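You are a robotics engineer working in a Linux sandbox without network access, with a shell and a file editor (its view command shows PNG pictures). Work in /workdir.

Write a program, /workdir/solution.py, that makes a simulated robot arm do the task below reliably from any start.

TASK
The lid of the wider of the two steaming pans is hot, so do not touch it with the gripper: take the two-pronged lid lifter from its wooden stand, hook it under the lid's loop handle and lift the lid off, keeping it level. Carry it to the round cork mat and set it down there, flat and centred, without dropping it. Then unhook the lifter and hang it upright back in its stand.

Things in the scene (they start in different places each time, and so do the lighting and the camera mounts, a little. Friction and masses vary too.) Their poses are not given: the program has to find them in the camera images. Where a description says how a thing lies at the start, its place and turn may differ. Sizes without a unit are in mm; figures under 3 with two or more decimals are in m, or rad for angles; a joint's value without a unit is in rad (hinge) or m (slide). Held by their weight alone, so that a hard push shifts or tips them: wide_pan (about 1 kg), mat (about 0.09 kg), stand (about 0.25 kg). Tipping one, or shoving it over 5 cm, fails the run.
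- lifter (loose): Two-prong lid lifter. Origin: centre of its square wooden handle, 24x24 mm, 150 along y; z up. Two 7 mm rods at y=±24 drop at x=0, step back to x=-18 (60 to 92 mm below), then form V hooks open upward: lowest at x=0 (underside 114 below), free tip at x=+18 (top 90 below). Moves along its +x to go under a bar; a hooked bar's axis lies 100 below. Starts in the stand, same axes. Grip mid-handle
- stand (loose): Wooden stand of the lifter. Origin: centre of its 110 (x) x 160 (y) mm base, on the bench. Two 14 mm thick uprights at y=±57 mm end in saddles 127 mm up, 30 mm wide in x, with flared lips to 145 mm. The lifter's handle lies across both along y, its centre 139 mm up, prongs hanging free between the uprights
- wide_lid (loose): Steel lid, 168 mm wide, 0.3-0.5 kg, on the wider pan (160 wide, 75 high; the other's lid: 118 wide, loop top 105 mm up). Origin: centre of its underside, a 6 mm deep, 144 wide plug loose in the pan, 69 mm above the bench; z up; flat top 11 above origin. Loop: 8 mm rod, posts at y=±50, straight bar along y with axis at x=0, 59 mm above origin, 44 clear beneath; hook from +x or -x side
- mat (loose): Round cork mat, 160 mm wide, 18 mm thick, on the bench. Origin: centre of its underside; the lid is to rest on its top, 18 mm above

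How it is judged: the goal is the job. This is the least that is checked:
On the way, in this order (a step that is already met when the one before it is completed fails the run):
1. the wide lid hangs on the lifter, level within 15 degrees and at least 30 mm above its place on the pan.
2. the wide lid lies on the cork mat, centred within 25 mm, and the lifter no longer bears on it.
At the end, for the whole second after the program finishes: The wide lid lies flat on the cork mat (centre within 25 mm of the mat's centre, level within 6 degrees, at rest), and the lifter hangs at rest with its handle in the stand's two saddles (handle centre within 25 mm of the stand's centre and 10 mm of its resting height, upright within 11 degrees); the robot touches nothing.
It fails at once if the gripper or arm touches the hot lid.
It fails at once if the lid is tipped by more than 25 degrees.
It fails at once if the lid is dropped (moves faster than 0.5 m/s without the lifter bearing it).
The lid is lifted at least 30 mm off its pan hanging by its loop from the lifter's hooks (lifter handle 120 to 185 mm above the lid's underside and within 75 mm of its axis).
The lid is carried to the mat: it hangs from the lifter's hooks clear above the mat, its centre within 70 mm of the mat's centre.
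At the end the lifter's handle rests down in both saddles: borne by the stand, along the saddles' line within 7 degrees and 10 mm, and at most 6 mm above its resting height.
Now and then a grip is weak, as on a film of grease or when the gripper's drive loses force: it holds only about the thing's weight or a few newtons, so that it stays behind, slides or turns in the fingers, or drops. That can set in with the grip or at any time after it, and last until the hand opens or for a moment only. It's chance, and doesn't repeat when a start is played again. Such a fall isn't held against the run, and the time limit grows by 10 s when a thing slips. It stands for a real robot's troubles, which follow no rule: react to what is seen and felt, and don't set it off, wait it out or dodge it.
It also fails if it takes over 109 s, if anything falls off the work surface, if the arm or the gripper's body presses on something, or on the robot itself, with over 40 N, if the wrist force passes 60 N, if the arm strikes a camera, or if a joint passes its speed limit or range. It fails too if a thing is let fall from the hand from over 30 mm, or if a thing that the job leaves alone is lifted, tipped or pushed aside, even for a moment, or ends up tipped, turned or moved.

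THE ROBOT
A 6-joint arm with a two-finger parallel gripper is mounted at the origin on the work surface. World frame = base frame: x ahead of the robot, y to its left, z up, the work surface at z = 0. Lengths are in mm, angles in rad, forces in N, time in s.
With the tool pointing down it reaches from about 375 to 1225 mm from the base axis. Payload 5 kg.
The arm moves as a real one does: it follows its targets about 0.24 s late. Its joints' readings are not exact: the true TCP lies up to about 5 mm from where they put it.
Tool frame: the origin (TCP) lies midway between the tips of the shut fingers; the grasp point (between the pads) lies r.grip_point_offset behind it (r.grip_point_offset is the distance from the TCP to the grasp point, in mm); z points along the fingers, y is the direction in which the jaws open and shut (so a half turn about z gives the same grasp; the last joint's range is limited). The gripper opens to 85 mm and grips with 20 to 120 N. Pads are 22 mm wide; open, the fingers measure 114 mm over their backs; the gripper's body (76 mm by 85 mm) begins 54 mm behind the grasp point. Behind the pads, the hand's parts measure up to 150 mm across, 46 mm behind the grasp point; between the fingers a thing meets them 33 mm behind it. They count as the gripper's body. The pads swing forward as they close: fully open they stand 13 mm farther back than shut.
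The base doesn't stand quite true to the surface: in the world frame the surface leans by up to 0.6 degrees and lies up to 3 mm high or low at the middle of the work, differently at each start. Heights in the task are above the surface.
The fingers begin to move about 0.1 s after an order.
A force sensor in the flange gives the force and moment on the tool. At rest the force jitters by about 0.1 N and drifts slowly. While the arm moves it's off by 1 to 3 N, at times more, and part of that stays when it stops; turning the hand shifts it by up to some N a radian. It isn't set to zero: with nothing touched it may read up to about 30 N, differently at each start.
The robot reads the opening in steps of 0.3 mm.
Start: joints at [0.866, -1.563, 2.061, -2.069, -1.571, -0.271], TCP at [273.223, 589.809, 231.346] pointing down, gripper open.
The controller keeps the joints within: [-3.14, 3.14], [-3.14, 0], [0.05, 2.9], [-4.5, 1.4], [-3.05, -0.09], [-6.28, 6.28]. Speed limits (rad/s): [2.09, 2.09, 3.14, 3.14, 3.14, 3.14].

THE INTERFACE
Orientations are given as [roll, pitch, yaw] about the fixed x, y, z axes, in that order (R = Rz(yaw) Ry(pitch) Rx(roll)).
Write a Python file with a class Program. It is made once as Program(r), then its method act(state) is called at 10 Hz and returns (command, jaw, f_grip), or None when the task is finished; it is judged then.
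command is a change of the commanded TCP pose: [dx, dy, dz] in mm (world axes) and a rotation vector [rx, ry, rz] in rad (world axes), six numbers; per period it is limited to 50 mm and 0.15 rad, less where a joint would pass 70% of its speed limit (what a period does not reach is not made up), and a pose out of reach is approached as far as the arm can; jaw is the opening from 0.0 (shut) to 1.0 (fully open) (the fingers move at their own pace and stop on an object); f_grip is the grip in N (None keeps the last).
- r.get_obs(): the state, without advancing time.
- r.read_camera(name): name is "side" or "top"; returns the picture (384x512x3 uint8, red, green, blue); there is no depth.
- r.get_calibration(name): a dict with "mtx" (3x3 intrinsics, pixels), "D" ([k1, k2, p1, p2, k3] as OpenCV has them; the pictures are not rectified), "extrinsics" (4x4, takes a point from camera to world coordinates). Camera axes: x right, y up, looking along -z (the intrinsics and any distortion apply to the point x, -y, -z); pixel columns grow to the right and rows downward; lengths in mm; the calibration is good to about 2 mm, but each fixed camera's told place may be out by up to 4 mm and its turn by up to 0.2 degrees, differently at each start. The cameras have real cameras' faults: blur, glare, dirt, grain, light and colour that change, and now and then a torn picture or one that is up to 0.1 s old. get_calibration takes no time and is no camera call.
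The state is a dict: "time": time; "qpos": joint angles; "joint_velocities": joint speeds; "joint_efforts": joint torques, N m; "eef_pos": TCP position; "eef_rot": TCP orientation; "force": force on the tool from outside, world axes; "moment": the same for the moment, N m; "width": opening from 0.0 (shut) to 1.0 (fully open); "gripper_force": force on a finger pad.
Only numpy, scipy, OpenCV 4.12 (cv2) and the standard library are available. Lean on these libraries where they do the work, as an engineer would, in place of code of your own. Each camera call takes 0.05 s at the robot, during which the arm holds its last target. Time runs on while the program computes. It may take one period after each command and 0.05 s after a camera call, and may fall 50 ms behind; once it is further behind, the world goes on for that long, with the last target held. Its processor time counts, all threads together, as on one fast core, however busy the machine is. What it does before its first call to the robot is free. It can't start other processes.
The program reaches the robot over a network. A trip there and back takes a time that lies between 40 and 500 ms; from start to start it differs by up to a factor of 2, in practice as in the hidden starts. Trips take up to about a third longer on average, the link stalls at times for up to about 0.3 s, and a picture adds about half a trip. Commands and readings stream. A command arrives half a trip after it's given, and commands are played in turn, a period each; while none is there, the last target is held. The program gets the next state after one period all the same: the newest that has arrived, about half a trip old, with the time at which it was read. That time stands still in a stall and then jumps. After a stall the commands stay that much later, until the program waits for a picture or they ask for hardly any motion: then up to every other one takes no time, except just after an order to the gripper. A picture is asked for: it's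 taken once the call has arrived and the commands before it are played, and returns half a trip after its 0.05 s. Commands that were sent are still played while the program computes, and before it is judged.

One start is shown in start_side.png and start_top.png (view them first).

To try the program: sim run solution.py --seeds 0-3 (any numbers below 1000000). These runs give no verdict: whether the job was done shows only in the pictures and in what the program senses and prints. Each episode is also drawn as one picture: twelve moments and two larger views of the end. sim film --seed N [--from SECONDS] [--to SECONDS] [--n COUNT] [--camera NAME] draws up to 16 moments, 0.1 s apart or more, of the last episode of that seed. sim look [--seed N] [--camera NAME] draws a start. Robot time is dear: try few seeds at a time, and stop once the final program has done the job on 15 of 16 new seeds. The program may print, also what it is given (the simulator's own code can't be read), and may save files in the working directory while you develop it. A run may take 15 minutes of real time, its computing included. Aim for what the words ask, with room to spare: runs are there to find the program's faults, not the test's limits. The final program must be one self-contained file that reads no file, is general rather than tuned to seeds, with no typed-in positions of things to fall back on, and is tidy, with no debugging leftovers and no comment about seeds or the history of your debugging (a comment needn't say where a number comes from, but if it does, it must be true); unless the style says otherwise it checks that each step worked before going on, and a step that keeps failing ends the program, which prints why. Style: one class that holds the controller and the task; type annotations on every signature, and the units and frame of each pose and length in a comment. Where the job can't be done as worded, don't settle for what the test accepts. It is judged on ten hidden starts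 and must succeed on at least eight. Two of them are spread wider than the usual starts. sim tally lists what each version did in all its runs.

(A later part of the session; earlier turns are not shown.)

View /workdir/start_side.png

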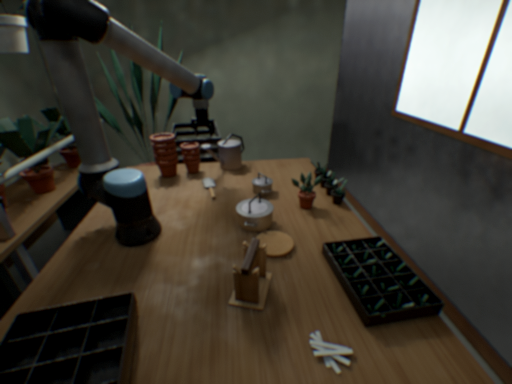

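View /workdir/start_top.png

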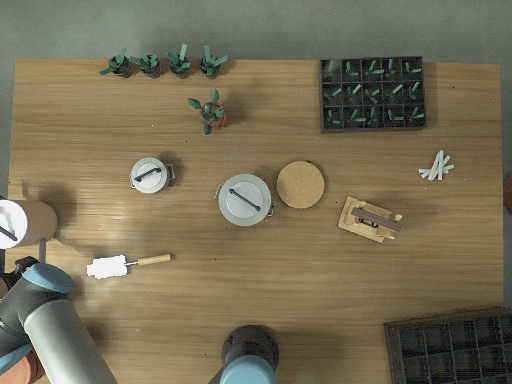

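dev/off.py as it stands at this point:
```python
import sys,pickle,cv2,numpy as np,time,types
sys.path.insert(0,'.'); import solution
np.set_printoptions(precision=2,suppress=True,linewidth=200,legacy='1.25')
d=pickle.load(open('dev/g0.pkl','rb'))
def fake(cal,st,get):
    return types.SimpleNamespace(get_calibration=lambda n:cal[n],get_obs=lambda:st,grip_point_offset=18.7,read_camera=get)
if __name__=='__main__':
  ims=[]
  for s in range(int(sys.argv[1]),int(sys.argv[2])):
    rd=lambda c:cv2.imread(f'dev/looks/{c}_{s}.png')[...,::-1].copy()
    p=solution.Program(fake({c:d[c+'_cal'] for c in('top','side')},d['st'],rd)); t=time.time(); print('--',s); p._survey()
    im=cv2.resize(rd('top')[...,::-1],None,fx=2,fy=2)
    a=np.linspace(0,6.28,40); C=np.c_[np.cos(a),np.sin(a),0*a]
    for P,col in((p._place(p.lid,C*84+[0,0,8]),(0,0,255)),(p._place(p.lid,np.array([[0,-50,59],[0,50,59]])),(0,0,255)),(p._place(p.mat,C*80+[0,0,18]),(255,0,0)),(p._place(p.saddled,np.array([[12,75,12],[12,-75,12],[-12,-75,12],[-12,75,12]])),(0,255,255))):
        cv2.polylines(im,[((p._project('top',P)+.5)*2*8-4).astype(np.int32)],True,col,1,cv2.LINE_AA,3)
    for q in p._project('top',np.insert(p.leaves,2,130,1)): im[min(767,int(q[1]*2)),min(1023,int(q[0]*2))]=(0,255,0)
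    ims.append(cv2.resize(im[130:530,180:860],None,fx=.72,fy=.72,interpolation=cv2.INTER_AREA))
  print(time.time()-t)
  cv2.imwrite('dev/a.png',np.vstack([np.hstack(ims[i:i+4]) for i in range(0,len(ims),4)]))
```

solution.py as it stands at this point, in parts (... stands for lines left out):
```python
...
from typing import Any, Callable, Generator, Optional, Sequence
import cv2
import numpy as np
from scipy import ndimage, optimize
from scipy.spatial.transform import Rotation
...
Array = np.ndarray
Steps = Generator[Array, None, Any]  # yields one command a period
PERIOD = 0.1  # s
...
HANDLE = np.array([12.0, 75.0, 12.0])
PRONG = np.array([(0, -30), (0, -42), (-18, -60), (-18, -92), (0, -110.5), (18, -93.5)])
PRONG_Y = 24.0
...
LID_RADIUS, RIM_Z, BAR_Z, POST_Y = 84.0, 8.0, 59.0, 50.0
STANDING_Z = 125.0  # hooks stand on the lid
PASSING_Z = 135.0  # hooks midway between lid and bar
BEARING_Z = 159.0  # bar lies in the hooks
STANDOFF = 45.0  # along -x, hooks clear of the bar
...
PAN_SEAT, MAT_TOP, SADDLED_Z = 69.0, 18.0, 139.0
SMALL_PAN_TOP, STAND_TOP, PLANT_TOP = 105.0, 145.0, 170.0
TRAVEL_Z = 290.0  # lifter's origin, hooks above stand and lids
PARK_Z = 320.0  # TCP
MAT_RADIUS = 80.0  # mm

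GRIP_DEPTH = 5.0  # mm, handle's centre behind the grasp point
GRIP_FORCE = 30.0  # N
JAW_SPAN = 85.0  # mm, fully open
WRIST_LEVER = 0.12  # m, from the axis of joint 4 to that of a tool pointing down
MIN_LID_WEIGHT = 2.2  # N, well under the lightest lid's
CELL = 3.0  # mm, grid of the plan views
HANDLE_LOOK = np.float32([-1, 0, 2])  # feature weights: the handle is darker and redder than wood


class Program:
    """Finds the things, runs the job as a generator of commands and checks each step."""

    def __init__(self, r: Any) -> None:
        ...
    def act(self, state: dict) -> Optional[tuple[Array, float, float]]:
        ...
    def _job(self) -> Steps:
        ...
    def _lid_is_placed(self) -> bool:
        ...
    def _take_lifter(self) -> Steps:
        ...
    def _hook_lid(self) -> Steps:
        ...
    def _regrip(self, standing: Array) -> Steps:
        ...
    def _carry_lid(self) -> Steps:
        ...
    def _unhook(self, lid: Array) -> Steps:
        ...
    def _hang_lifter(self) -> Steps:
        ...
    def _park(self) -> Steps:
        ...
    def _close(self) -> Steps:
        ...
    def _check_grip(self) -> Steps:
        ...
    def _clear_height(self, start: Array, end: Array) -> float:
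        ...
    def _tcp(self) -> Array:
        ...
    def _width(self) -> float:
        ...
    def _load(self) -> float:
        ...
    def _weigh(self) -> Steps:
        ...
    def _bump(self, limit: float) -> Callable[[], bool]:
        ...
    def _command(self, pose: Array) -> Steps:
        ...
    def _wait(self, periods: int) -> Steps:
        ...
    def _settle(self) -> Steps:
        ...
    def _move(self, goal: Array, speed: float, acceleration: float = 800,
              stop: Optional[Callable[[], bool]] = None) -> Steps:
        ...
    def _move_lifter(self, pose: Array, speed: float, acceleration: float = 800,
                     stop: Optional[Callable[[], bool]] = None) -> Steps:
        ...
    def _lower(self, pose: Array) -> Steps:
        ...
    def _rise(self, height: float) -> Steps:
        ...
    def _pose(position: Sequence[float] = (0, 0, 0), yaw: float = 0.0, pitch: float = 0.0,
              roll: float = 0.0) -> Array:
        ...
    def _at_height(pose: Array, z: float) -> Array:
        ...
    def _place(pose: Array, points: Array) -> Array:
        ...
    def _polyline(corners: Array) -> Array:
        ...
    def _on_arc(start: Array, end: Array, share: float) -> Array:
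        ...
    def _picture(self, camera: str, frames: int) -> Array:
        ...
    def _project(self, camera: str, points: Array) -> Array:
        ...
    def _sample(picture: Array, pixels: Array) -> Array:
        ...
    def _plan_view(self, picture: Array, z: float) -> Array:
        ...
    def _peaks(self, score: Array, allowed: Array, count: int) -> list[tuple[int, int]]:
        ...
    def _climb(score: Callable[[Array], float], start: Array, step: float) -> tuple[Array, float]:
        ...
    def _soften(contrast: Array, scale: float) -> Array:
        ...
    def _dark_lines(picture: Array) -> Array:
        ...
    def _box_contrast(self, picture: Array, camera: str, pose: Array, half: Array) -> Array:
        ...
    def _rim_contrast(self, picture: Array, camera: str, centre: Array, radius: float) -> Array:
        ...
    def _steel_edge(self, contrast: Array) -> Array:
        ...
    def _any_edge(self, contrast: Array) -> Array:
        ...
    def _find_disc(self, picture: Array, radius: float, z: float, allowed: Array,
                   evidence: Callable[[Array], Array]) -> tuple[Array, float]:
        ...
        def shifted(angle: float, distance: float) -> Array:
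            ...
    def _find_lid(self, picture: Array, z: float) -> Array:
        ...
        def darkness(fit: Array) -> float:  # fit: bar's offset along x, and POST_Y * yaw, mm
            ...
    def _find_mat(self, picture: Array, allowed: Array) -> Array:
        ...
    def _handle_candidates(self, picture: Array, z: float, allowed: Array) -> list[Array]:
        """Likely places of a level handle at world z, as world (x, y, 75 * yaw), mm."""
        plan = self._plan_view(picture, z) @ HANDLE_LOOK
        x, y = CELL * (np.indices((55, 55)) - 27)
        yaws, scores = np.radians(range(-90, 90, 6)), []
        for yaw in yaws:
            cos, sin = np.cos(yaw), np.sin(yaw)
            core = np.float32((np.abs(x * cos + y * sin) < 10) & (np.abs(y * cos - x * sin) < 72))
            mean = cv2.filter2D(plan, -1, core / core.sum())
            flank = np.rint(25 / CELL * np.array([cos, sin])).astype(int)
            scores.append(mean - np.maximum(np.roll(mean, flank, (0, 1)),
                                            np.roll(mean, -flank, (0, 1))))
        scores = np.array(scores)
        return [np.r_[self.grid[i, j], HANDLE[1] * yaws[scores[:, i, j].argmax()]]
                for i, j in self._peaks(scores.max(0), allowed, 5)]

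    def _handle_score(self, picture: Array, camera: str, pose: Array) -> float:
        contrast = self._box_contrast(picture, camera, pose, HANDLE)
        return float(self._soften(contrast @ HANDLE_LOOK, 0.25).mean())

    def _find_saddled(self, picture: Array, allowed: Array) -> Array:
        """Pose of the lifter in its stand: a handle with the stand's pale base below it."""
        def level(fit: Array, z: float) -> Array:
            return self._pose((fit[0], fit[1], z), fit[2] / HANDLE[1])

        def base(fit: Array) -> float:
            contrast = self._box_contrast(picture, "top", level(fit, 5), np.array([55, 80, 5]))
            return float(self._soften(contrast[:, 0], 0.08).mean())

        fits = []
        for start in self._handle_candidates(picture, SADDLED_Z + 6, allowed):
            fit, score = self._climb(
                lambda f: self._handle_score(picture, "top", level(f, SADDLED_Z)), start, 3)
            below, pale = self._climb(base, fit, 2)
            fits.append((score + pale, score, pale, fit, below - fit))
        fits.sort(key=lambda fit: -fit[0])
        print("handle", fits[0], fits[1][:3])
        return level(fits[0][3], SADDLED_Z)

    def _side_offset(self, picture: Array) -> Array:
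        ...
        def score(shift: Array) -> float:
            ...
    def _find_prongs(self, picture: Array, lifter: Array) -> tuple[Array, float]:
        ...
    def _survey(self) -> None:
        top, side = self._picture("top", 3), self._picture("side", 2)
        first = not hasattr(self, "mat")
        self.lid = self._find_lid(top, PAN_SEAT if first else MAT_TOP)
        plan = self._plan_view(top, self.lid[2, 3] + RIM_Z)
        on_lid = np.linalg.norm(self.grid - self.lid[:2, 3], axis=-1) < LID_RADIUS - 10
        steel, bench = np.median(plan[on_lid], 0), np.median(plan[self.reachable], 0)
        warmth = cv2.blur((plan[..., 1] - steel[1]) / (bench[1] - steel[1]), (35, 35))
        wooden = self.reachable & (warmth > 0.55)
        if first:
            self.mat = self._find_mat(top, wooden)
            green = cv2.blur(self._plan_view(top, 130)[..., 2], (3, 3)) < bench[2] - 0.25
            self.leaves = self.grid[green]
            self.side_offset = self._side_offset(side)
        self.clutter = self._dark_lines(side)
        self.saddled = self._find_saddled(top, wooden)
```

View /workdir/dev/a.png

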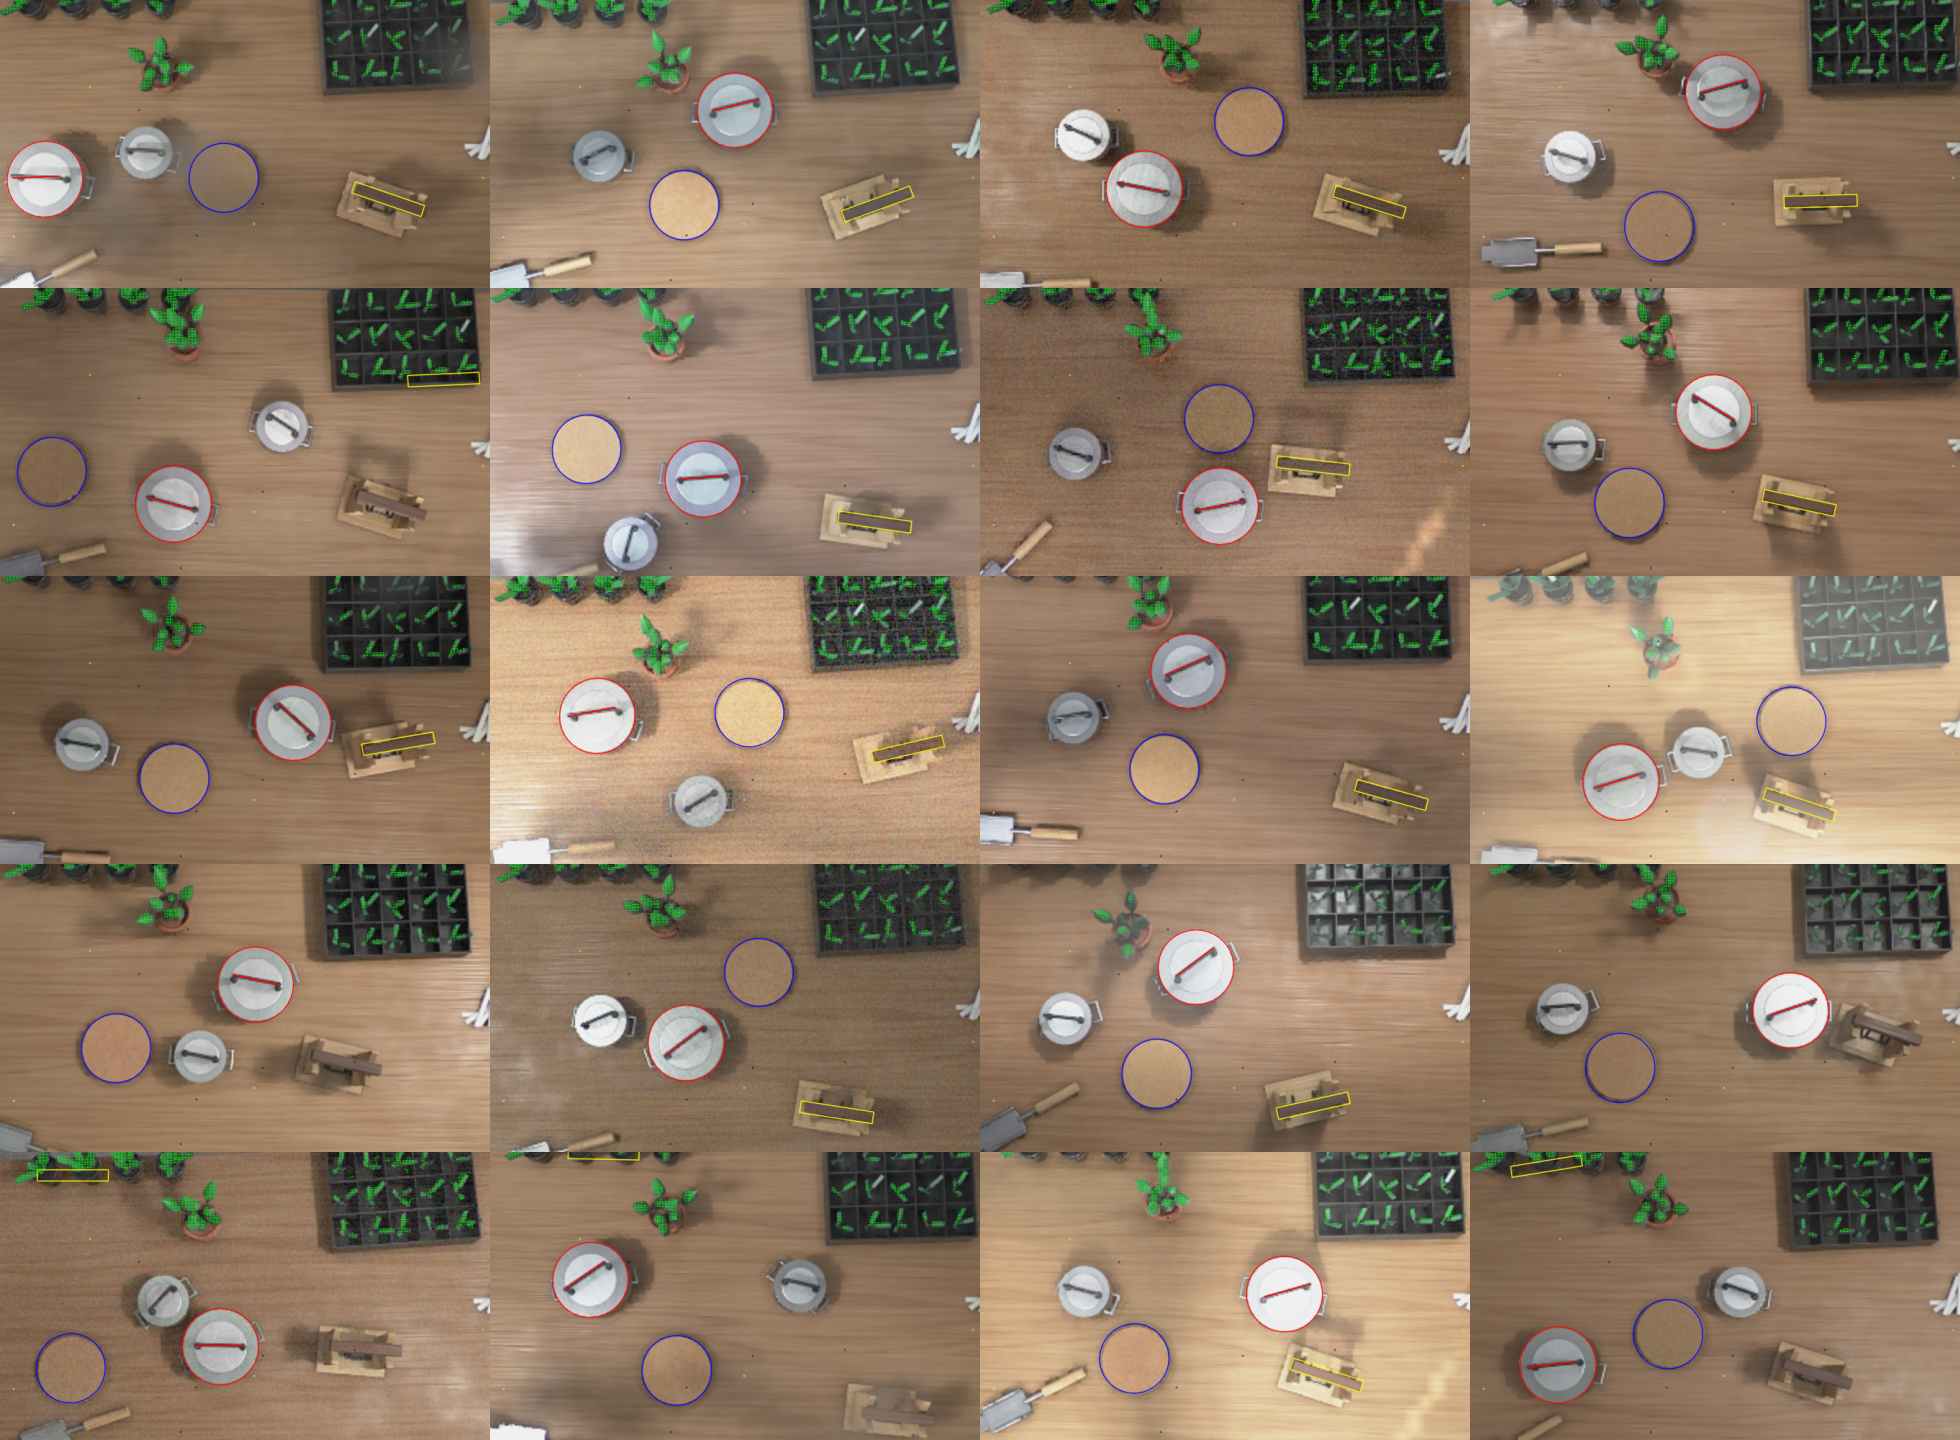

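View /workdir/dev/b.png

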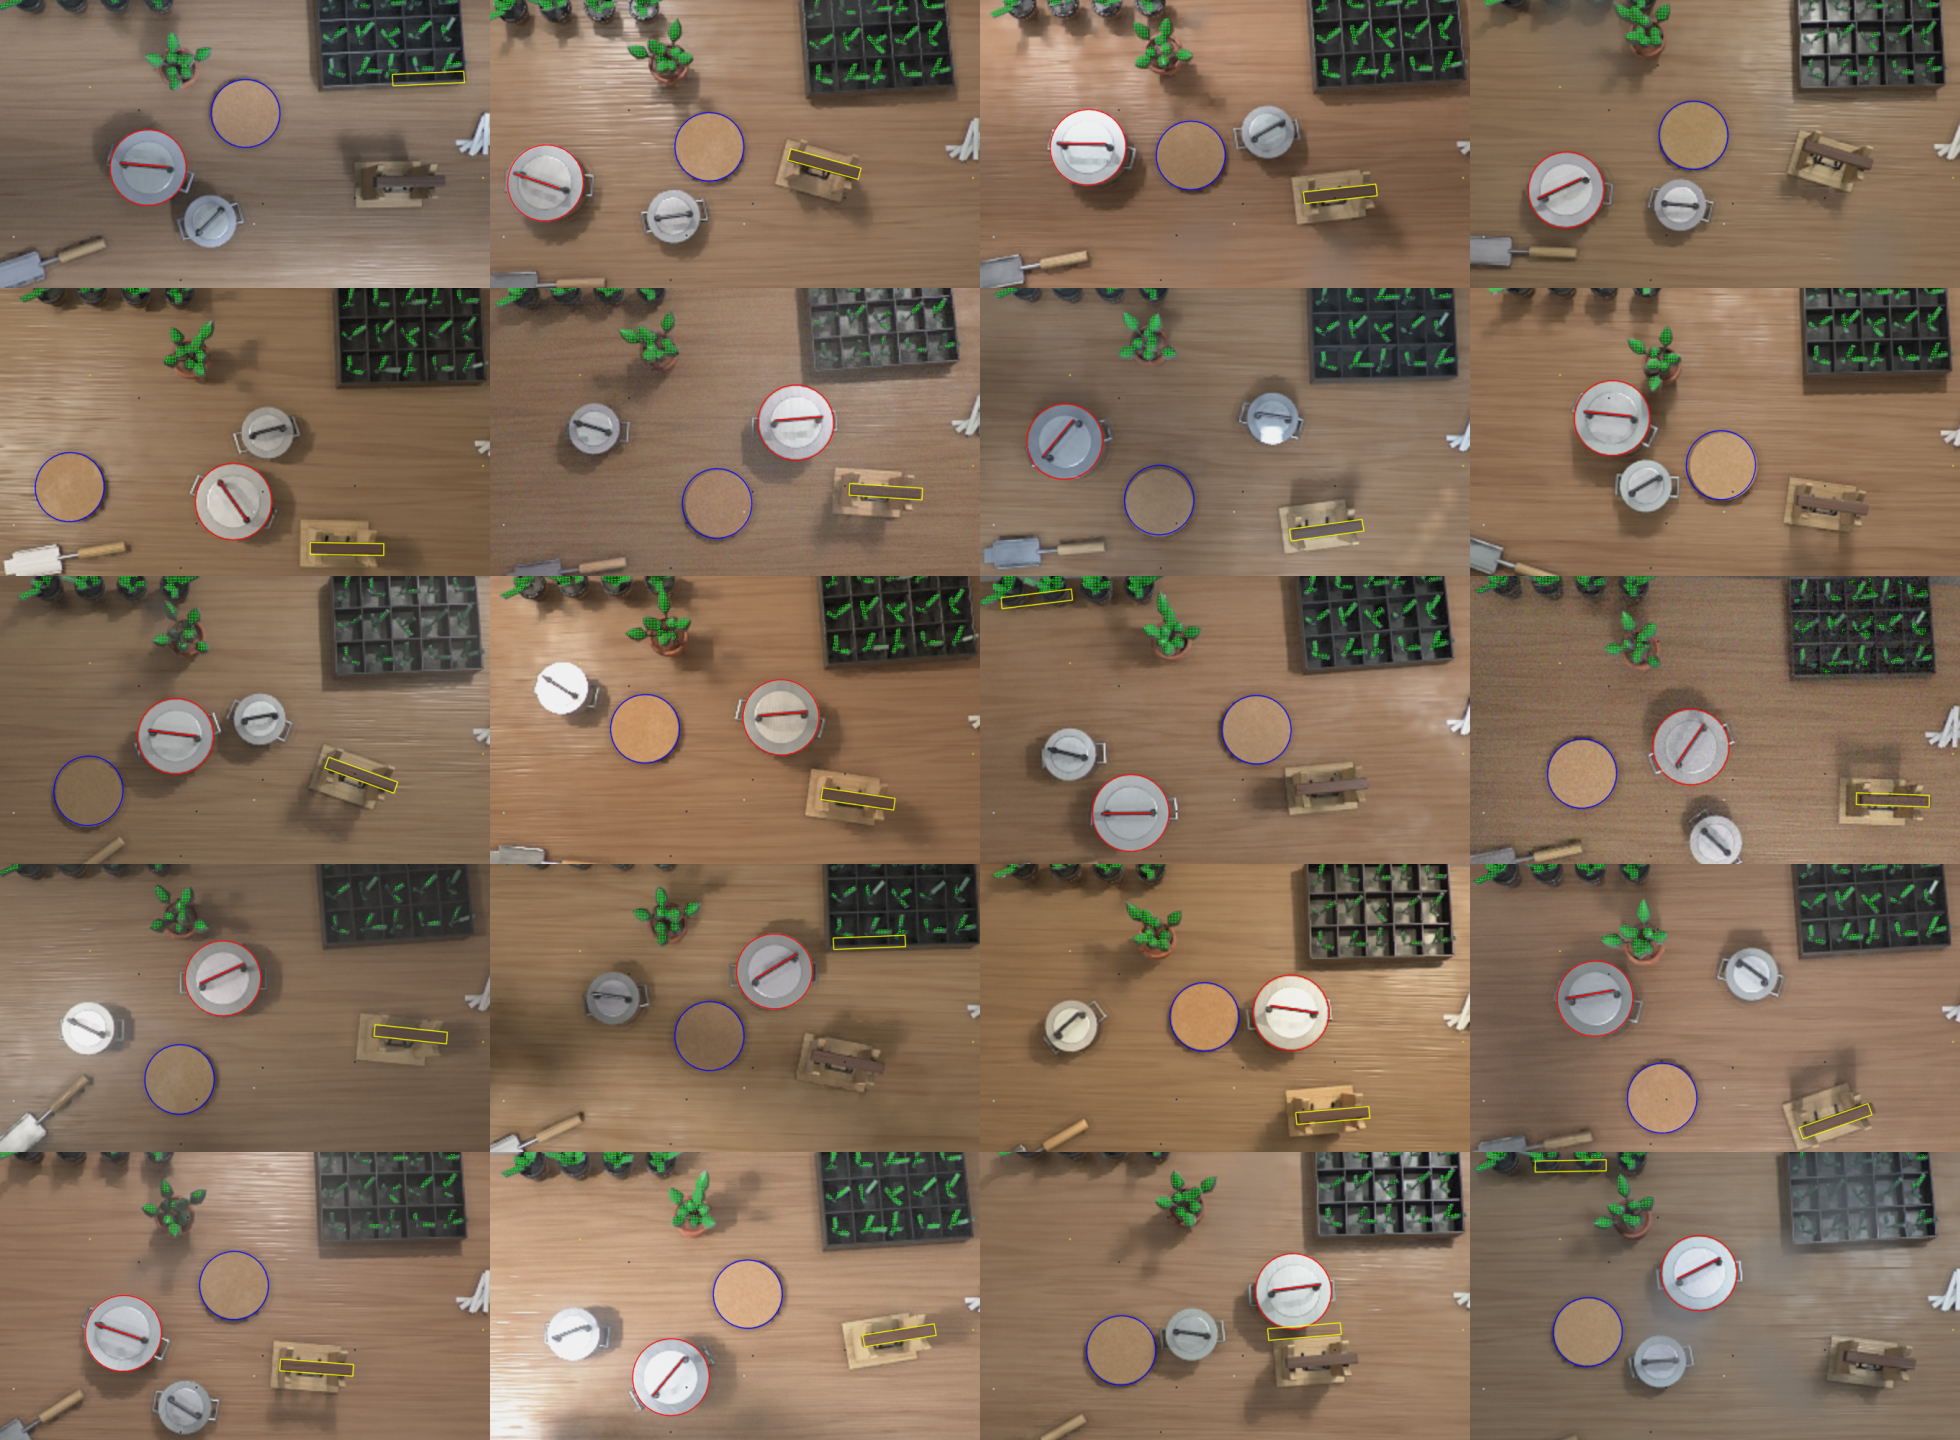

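```bash
cd /workdir; cat > dev/t2.py <<'E'
import sys; sys.path.insert(0,'dev'); from off import *
P=[(355,157),(351,159),(353,157),(328,155),(355,167),(350,176),(318,141),(315,165),(358,135),(372,139),(367,164),(314,173),(324,153),(330,184),(316,180),(371,132),(338,153),(367,194),(325,170),(325,167),(366,142),(318,132),(336,152),(340,128),(324,192),(357,157),(326,180),(336,165),(334,155),(340,168),(330,162),(376,170),(366,135),(333,153),(329,187),(339,190),(306,164),(365,145),(323,160),(368,160)]
import builtins; pr=print
for s in range(40):
    rd=lambda c:cv2.imread(f'dev/looks/{c}_{s}.png')[...,::-1].copy()
    p=solution.Program(fake({c:d[c+'_cal'] for c in('top','side')},d['st'],rd)); F=p._picture('top',1)
    builtins.print=lambda *a:0
    lid=p._find_lid(F,69); steel=p._sample(F,p._project('top',p._place(lid,np.c_[np.random.uniform(-50,50,(99,2)),np.full(99,9)]))); steel=np.median(steel,0)
    px=p._project('top',np.insert(p.grid,2,139,-1)); ok=np.linalg.norm(px-[P[s][0]+5,P[s][1]+50],axis=-1)<12
    solution.HANDLE_LOOK=np.float32([-.2,-.5,2])
    c=p._handle_candidates(F,145,ok)[0]
    f,sc=p._climb(lambda f:p._handle_score(F,'top',p._pose((f[0],f[1],139),f[2]/75)),c,3); T=p._pose((f[0],f[1],139),f[2]/75)
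    g=lambda xs:p._sample(F,p._project('top',p._place(T,np.array([[x,y,10] for x in xs for y in range(-66,67,3)])))).mean(0)
    bench=np.median(p._plan_view(F,0)[p.reachable],0)
    h=g([-5,0,5]); pr(s,f,round(sc,2),'h',h-steel,'h-l',h-g([-22,-26]),'h-r',h-g([22,26]),'bench',bench-steel)
E
python3 dev/t2.py
```

```text
0 [ 489.37 -341.75  -25.42] 0.36 h [-0.97  0.32  0.07] h-l [-0.1  -0.    0.09] h-r [-0.29 -0.06  0.1 ] bench [-0.69  0.37 -0.02]
1 [ 483.22 -332.78   25.71] 0.47 h [-0.63  0.25  0.11] h-l [-0.41 -0.16  0.14] h-r [-0.23 -0.17  0.14] bench [-0.38  0.42  0.02]
2 [ 487.12 -337.78  -22.79] 0.47 h [-0.88  0.35  0.1 ] h-l [-0.01 -0.04  0.12] h-r [-0.38 -0.1   0.17] bench [-0.57  0.42 -0.01]
3 [ 490.53 -257.24    2.42] 0.41 h [-0.63  0.35  0.1 ] h-l [-0.17 -0.08  0.14] h-r [-0.39 -0.08  0.15] bench [-0.37  0.39  0.01]
4 [ 456.37 -340.78  -23.76] 0.41 h [-0.55  0.28  0.06] h-l [ 0.09 -0.09  0.12] h-r [-0.13 -0.16  0.14] bench [-0.51  0.38 -0.04]
5 [ 424.35 -309.29  -10.77] 0.33 h [-0.65  0.32  0.1 ] h-l [-0.35 -0.04  0.13] h-r [-0.2  -0.06  0.14] bench [-0.38  0.36  0.06]
6 [ 537.15 -221.51   -9.2 ] 0.43 h [-0.65  0.3   0.08] h-l [-0.11 -0.07  0.14] h-r [-0.3  -0.11  0.11] bench [-0.53  0.41 -0.01]
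7 [ 462.67 -212.2   -16.86] 0.45 h [-0.86  0.37  0.1 ] h-l [-0.15 -0.03  0.14] h-r [-0.41 -0.04  0.15] bench [-0.58  0.43  0.02]
8 [ 557.15 -356.98   11.73] 0.41 h [-0.74  0.36  0.16] h-l [-0.25 -0.06  0.13] h-r [-0.21 -0.08  0.14] bench [-0.63  0.44  0.02]
9 [ 546.11 -394.05   17.28] 0.38 h [-0.75  0.38  0.12] h-l [-0.43  0.02  0.17] h-r [-0.28 -0.06  0.16] bench [-0.37  0.35 -0.03]
10 [ 452.05 -380.77  -20.84] 0.44 h [-0.72  0.31  0.09] h-l [-0.17 -0.1   0.14] h-r [-0.26 -0.16  0.16] bench [-0.41  0.42  0.  ]
11 [ 432.24 -212.58  -25.15] 0.31 h [-0.24  0.2   0.07] h-l [-0.16 -0.06  0.07] h-r [-0.09 -0.12  0.08] bench [-0.11  0.31 -0.  ]
12 [ 496.1  -249.41  -17.84] 0.37 h [-0.57  0.24  0.08] h-l [ 0.23 -0.08  0.09] h-r [-0.21 -0.16  0.1 ] bench [-0.4   0.41 -0.01]
13 [ 392.88 -255.86  -12.89] 0.46 h [-0.74  0.31  0.12] h-l [-0.3  -0.08  0.16] h-r [-0.1  -0.07  0.15] bench [-0.56  0.37 -0.  ]
14 [ 408.25 -218.88   16.4 ] 0.4 h [-0.89  0.26  0.05] h-l [-0.17 -0.09  0.11] h-r [-0.2  -0.09  0.11] bench [-0.63  0.39  0.01]
15 [ 563.59 -397.99  -25.82] 0.41 h [-0.73  0.18  0.05] h-l [ 0.15 -0.1   0.09] h-r [-0.08 -0.16  0.08] bench [-0.72  0.41 -0.04]
16 [ 498.01 -273.56    1.42] 0.29 h [-0.5   0.3   0.07] h-l [-0.1  -0.03  0.12] h-r [-0.02 -0.06  0.13] bench [-0.42  0.37 -0.01]
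17 [ 358.25 -375.88   -7.65] 0.34 h [-0.61  0.29  0.07] h-l [-0.18 -0.09  0.11] h-r [-0.01 -0.06  0.08] bench [-0.56  0.41  0.  ]
18 [ 443.27 -247.38  -23.97] 0.45 h [-0.44  0.3   0.09] h-l [-0.12  0.02  0.17] h-r [-0.12 -0.05  0.2 ] bench [-0.4   0.38 -0.05]
19 [ 448.16 -249.5   -23.27] 0.38 h [-0.44  0.26  0.09] h-l [ 0.1  -0.09  0.1 ] h-r [-0.21 -0.12  0.11] bench [-0.35  0.4  -0.01]
20 [ 531.46 -384.78    0.16] 0.38 h [-0.6   0.26  0.09] h-l [-0.11 -0.08  0.11] h-r [-0.14 -0.14  0.12] bench [-0.26  0.35  0.02]
21 [ 566.63 -224.83  -20.8 ] 0.45 h [-0.67  0.32  0.09] h-l [-0.08 -0.01  0.11] h-r [-0.41 -0.07  0.13] bench [-0.37  0.37 -0.01]
22 [ 505.21 -275.89    7.8 ] 0.45 h [-1.01  0.34  0.1 ] h-l [-0.29 -0.02  0.15] h-r [-0.37 -0.07  0.15] bench [-0.62  0.45  0.03]
23 [ 587.54 -295.9   -23.46] 0.44 h [-0.68  0.29  0.07] h-l [ 0.04 -0.06  0.14] h-r [-0.21 -0.1   0.15] bench [-0.52  0.38 -0.03]
24 [ 367.9  -246.46   -1.72] 0.52 h [-0.84  0.36  0.1 ] h-l [-0.29 -0.04  0.2 ] h-r [-0.26 -0.05  0.2 ] bench [-0.52  0.36 -0.02]
25 [ 484.9  -350.45   -5.86] 0.28 h [-0.75  0.27  0.07] h-l [-0.17 -0.06  0.08] h-r [-0.31 -0.1   0.07] bench [-0.64  0.35  0.01]
26 [ 405.24 -247.29    9.21] 0.48 h [-0.37  0.26  0.08] h-l [-0.38 -0.15  0.14] h-r [-0.18 -0.14  0.14] bench [-0.31  0.45 -0.01]
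27 [ 458.5  -280.41  -10.81] 0.4 h [-0.6   0.35  0.07] h-l [-0.08 -0.07  0.14] h-r [-0.14 -0.12  0.15] bench [-0.45  0.46 -0.02]
28 [ 494.72 -279.17  -26.21] 0.42 h [-0.57  0.28  0.09] h-l [ 0.02 -0.04  0.13] h-r [-0.24 -0.1   0.14] bench [-0.43  0.37 -0.01]
29 [ 445.99 -292.62  -11.39] 0.38 h [-0.77  0.28  0.07] h-l [-0.18 -0.07  0.12] h-r [-0.4  -0.11  0.13] bench [-0.44  0.37  0.01]
30 [ 469.64 -257.21    7.15] 0.43 h [-0.44  0.29  0.1 ] h-l [ 0.11 -0.11  0.18] h-r [ 0.04 -0.14  0.19] bench [-0.39  0.43 -0.  ]
31 [ 441.34 -402.68   -3.15] 0.47 h [-0.62  0.33  0.07] h-l [-0.19 -0.08  0.16] h-r [-0.22 -0.09  0.17] bench [-0.47  0.36 -0.03]
32 [ 552.67 -381.61   -8.47] 0.38 h [-0.77  0.26  0.03] h-l [-0.03  0.01  0.12] h-r [-0.16 -0.04  0.13] bench [-0.58  0.3  -0.04]
33 [ 498.05 -271.67  -15.09] 0.42 h [-0.65  0.31  0.03] h-l [ 0.03 -0.05  0.12] h-r [-0.14 -0.11  0.14] bench [-0.46  0.44 -0.1 ]
34 [ 388.44 -259.03    5.98] 0.47 h [-0.88  0.39  0.09] h-l [-0.16 -0.11  0.16] h-r [-0.22 -0.13  0.17] bench [-0.68  0.46 -0.03]
35 [ 376.98 -292.98   24.36] 0.47 h [-0.47  0.36  0.08] h-l [-0.36 -0.02  0.14] h-r [-0.2  -0.02  0.14] bench [-0.38  0.4   0.  ]
36 [ 461.53 -185.97   -6.17] 0.43 h [-0.7   0.39  0.1 ] h-l [-0.29 -0.    0.17] h-r [-0.29 -0.04  0.17] bench [-0.47  0.4   0.01]
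37 [ 523.33 -358.82   11.  ] 0.34 h [-0.69  0.36  0.07] h-l [-0.17  0.01  0.15] h-r [-0.25 -0.01  0.16] bench [-0.46  0.35  0.  ]
38 [ 472.48 -239.47    5.91] 0.4 h [-0.71  0.3   0.09] h-l [-0.16 -0.1   0.14] h-r [-0.25 -0.11  0.15] bench [-0.55  0.4   0.01]
39 [ 474.99 -380.3   -10.26] 0.44 h [-0.87  0.27  0.08] h-l [-0.03 -0.04  0.15] h-r [-0.25 -0.07  0.15] bench [-0.67  0.3  -0.03]
```

```bash
cd /workdir; python3 - <<'E'
s=open('solution.py').read()
s=s.replace("HANDLE_LOOK = np.float32([-1, 0, 2])  # feature weights: the handle is darker and redder than wood","HANDLE_LOOK = np.float32([-0.05, -0.2, 1])  # feature weights: redder and duller than other wood")
s=s.replace("""        plan = self._plan_view(picture, z) @ HANDLE_LOOK
""","""        plan = cv2.blur(self._plan_view(picture, z) @ HANDLE_LOOK, (3, 3))
        plan = np.clip(plan - np.median(plan), -0.1, 0.12)
""")
s=s.replace("""        return float(self._soften(contrast @ HANDLE_LOOK, 0.25).mean())
""","""        return float(np.mean(self._soften(contrast @ HANDLE_LOOK, 0.05)
                             + self._soften(np.abs(contrast[:, 0]), 0.1)) / 2)
""")
s=s.replace("""            fit, score = self._climb(
                lambda f: self._handle_score(picture, "top", level(f, SADDLED_Z)), start, 3)
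            below, pale = self._climb(base, fit, 2)
""","""            fit, score = self._climb(handle, start, 3)
            along = np.r_[level(fit, 0)[:2, 1], 0]
            fit, score = self._climb(
                handle, max((fit + y * along for y in range(-30, 31, 2)), key=handle), 1.5)
            below, pale = self._climb(base, fit, 3)
""")
s=s.replace("""        def base(fit""","""        def handle(fit: Array) -> float:
            return self._handle_score(picture, "top", level(fit, SADDLED_Z))

        def base(fit""")
s=s.replace("""        warmth = cv2.blur((plan[..., 1] - steel[1]) / (bench[1] - steel[1]), (35, 35))
        wooden = self.reachable & (warmth > 0.55)
""","""        plan = cv2.blur(plan, (4, 4))
        warm = (plan[..., 1] > steel[1] + 0.3 * (bench[1] - steel[1])) & (plan[..., 2] > bench[2] - 0.25)
        wooden = self.reachable & (cv2.blur(np.float32(warm), (31, 31)) > 0.8)
""")
open('solution.py','w').write(s)
s=open('dev/off.py').read()
s=s.replace("    ims.append(cv2.resize(im[130","    u=(p._project('top',p.saddled[:3,3])*2).astype(int); ims.append(cv2.resize(cv2.getRectSubPix(im,(90,60),tuple(map(float,u))),None,fx=4,fy=4,interpolation=cv2.INTER_CUBIC))\n    #ims.append(cv2.resize(im[130").replace("i+4]) for i in range(0,len(ims),4)","i+5]) for i in range(0,len(ims),5)")
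open('dev/off.py','w').write(s)
E
python3 dev/off.py 0 40 | grep -E "handle|mat|^0" | paste - - | sed -E 's/(\.[0-9]{2})[0-9]+/\1/g; s/array//g' | nl -v0
```

View /workdir/dev/a.png

```text
     0	mat [550.98   8.16] 0.60	handle (1.26, 0.57, 0.69, ([ 489.89, -341.23,  -26.15]), ([-2.3 , -2.01,  0.7 ])) (0.62, 0.40, 0.21)
     1	mat [488.19  76.28] 0.74	handle (1.31, 0.64, 0.66, ([ 483.2 , -331.94,   26.83]), ([-1.22,  1.36, -1.71])) (0.68, 0.42, 0.26)
     2	mat [680.95 -97.84] 0.74	handle (1.25, 0.62, 0.62, ([ 486.45, -338.66,  -22.05]), ([-0.54,  3.05, -1.99])) (0.63, 0.30, 0.33)
     3	mat [439.12  87.56] 0.59	handle (1.28, 0.64, 0.64, ([ 490.36, -256.7 ,    1.01]), ([5.37, 0.34, 0.86])) (0.63, 0.45, 0.18)
     4	mat [539.35 406.37] 0.57	handle (0.90, 0.59, 0.30, ([ 455.41, -339.67,  -22.72]), ([ 2.31, 12.04, -0.46])) (0.67, 0.44, 0.22)
     5	mat [591.19 302.76] 0.75	handle (1.10, 0.58, 0.51, ([ 422.73, -323.81,  -11.4 ]), ([-2.57,  2.76, -0.04])) (0.65, 0.41, 0.24)
     6	mat [660.25 -27.58] 0.73	handle (1.28, 0.62, 0.66, ([ 537.54, -223.13,   -8.88]), ([ 0.61,  1.18, -0.82])) (0.47, 0.35, 0.11)
     7	mat [465.99 156.4 ] 0.72	handle (1.27, 0.67, 0.59, ([ 462.49, -212.19,  -17.61]), ([-0.95, -4.36,  1.29])) (0.47, 0.32, 0.14)
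     8	mat [494.29 122.38] 0.79	handle (1.21, 0.58, 0.62, ([ 557.2 , -354.37,   13.35]), ([1.39, 0.59, 0.28])) (0.75, 0.37, 0.37)
     9	mat [646.38 -74.84] 0.63	handle (0.80, 0.57, 0.23, ([ 545.77, -393.75,   16.77]), ([-0.89, -0.85, -0.96])) (0.60, 0.33, 0.26)
    10	mat [515.69  98.97] 0.73	handle (1.21, 0.61, 0.59, ([ 451.9 , -381.18,  -20.31]), ([ 3.05, -1.86, -1.22])) (0.72, 0.42, 0.30)
    11	mat [ 624.98 -218.24] 0.60	handle (0.73, 0.45, 0.27, ([ 431.35, -212.02,  -26.77]), ([1.58, 7.22, 1.9 ])) (0.55, 0.32, 0.22)
    12	mat [537.55 257.14] 0.76	handle (0.81, 0.60, 0.21, ([ 495.55, -248.81,  -17.59]), ([ 1.2 , -0.39, -0.4 ])) (0.78, 0.41, 0.37)
    13	mat [712.48 -97.43] 0.72	handle (1.21, 0.59, 0.62, ([ 393.29, -256.61,  -13.18]), ([ 2.59, -1.95,  0.65])) (0.70, 0.44, 0.25)
    14	mat [477.75 116.95] 0.74	handle (1.13, 0.57, 0.55, ([ 408.52, -219.93,   15.04]), ([ 6.28, -0.06,  2.94])) (0.53, 0.39, 0.14)
    15	mat [491.74 178.05] 0.60	handle (0.88, 0.61, 0.27, ([ 562.91, -398.33,  -25.81]), ([ 1.72,  1.17, -0.47])) (0.69, 0.47, 0.22)
    16	mat [464.35 361.26] 0.61	handle (1.04, 0.55, 0.48, ([ 500.74, -286.5 ,   -5.81]), ([-2.03, -3.35, -1.63])) (0.62, 0.47, 0.15)
    17	mat [457.75  93.83] 0.75	handle (1.00, 0.48, 0.51, ([ 357.14, -376.82,   -9.13]), ([ 5.33,  2.12, -0.35])) (0.80, 0.43, 0.36)
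    18	mat [485.7  168.63] 0.56	handle (1.08, 0.59, 0.48, ([ 443.11, -249.13,  -23.08]), ([ 0.55, -3.46, -1.86])) (0.72, 0.42, 0.29)
    19	mat [541.04  67.6 ] 0.57	handle (0.99, 0.59, 0.40, ([ 447.85, -249.52,  -23.37]), ([-0.27, -7.43, -0.27])) (0.66, 0.36, 0.30)
    20	mat [700.93 -43.05] 0.70	handle (1.03, 0.55, 0.47, ([ 531.09, -385.38,    0.01]), ([2.85, 6.71, 0.5 ])) (0.68, 0.37, 0.31)
    21	mat [623.04  18.14] 0.74	handle (1.27, 0.69, 0.58, ([ 566.75, -224.93,  -21.63]), ([-0.16,  0.93,  0.33])) (0.70, 0.40, 0.30)
    22	mat [603.12  38.21] 0.75	handle (1.42, 0.67, 0.75, ([ 504.94, -275.51,    7.08]), ([ 0.93, -5.91,  0.96])) (0.73, 0.46, 0.27)
    23	mat [649.92   8.41] 0.67	handle (1.00, 0.62, 0.37, ([ 587.5 , -294.28,  -24.29]), ([ 0.04, -9.2 ,  1.98])) (0.55, 0.31, 0.23)
    24	mat [503.79 364.16] 0.60	handle (1.33, 0.68, 0.65, ([ 367.67, -246.51,   -1.63]), ([2.59, 0.32, 0.28])) (0.54, 0.45, 0.09)
    25	mat [464.09   1.04] 0.57	handle (1.07, 0.48, 0.58, ([ 484.66, -349.15,   -5.84]), ([2.5 , 1.01, 0.92])) (0.70, 0.44, 0.25)
    26	mat [472.43 111.13] 0.60	handle (1.21, 0.66, 0.54, ([ 405.73, -247.27,    8.41]), ([ 4.3 , -1.18,  1.09])) (0.71, 0.45, 0.26)
    27	mat [552.06 -54.34] 0.63	handle (1.09, 0.57, 0.52, ([ 458.73, -280.48,  -11.6 ]), ([ 0.56, -6.79,  0.65])) (0.47, 0.34, 0.13)
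    28	mat [467.43 320.52] 0.59	handle (1.07, 0.59, 0.48, ([ 493.95, -281.22,  -24.87]), ([ 2.44,  0.09, -0.95])) (0.60, 0.39, 0.20)
    29	mat [610.11 167.19] 0.75	handle (1.31, 0.62, 0.68, ([ 445.74, -292.53,  -12.31]), ([3.77, 0.66, 1.65])) (0.58, 0.32, 0.26)
    30	mat [ 606.1  -114.07] 0.76	handle (1.16, 0.59, 0.57, ([ 470.17, -259.22,    6.74]), ([-0.55, -3.88, -0.24])) (0.73, 0.47, 0.26)
    31	mat [506.68 266.13] 0.80	handle (1.15, 0.59, 0.56, ([ 440.4 , -406.34,   -4.04]), ([-2.79, -3.79,  0.64])) (0.71, 0.46, 0.25)
    32	mat [464.7  110.22] 0.69	handle (1.07, 0.53, 0.53, ([ 552.37, -381.01,   -8.46]), ([ 1.68, -2.86,  0.38])) (0.69, 0.40, 0.28)
    33	mat [564.34  18.21] 0.66	handle (1.10, 0.58, 0.52, ([ 498.41, -271.5 ,  -15.79]), ([ 2.15, -1.36, -0.04])) (0.65, 0.42, 0.23)
    34	mat [608.8    6.47] 0.75	handle (1.11, 0.63, 0.48, ([ 387.81, -259.93,    6.21]), ([ 3.41, -7.75,  1.38])) (0.74, 0.35, 0.39)
    35	mat [421.62  81.45] 0.79	handle (1.21, 0.66, 0.55, ([ 377.92, -293.39,   24.51]), ([-1.15,  5.41, -0.72])) (0.61, 0.37, 0.23)
    36	mat [653.81 -15.79] 0.65	handle (1.18, 0.60, 0.58, ([ 461.15, -186.22,   -4.86]), ([ 2.95,  4.96, -2.09])) (0.63, 0.35, 0.27)
    37	mat [633.44 -70.93] 0.74	handle (1.23, 0.59, 0.63, ([ 526.81, -377.61,   10.78]), ([-3.97,  1.59,  0.5 ])) (0.70, 0.41, 0.28)
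    38	mat [504.55 198.78] 0.74	handle (1.11, 0.58, 0.53, ([ 474.44, -238.71,    4.86]), ([ 2.47, -0.44, -0.27])) (0.54, 0.45, 0.09)
    39	mat [547.22 253.29] 0.76	handle (1.04, 0.60, 0.44, ([ 474.3 , -379.21,  -10.72]), ([ 0.44, -8.  ,  1.8 ])) (0.67, 0.39, 0.27)
    40	0.58
```

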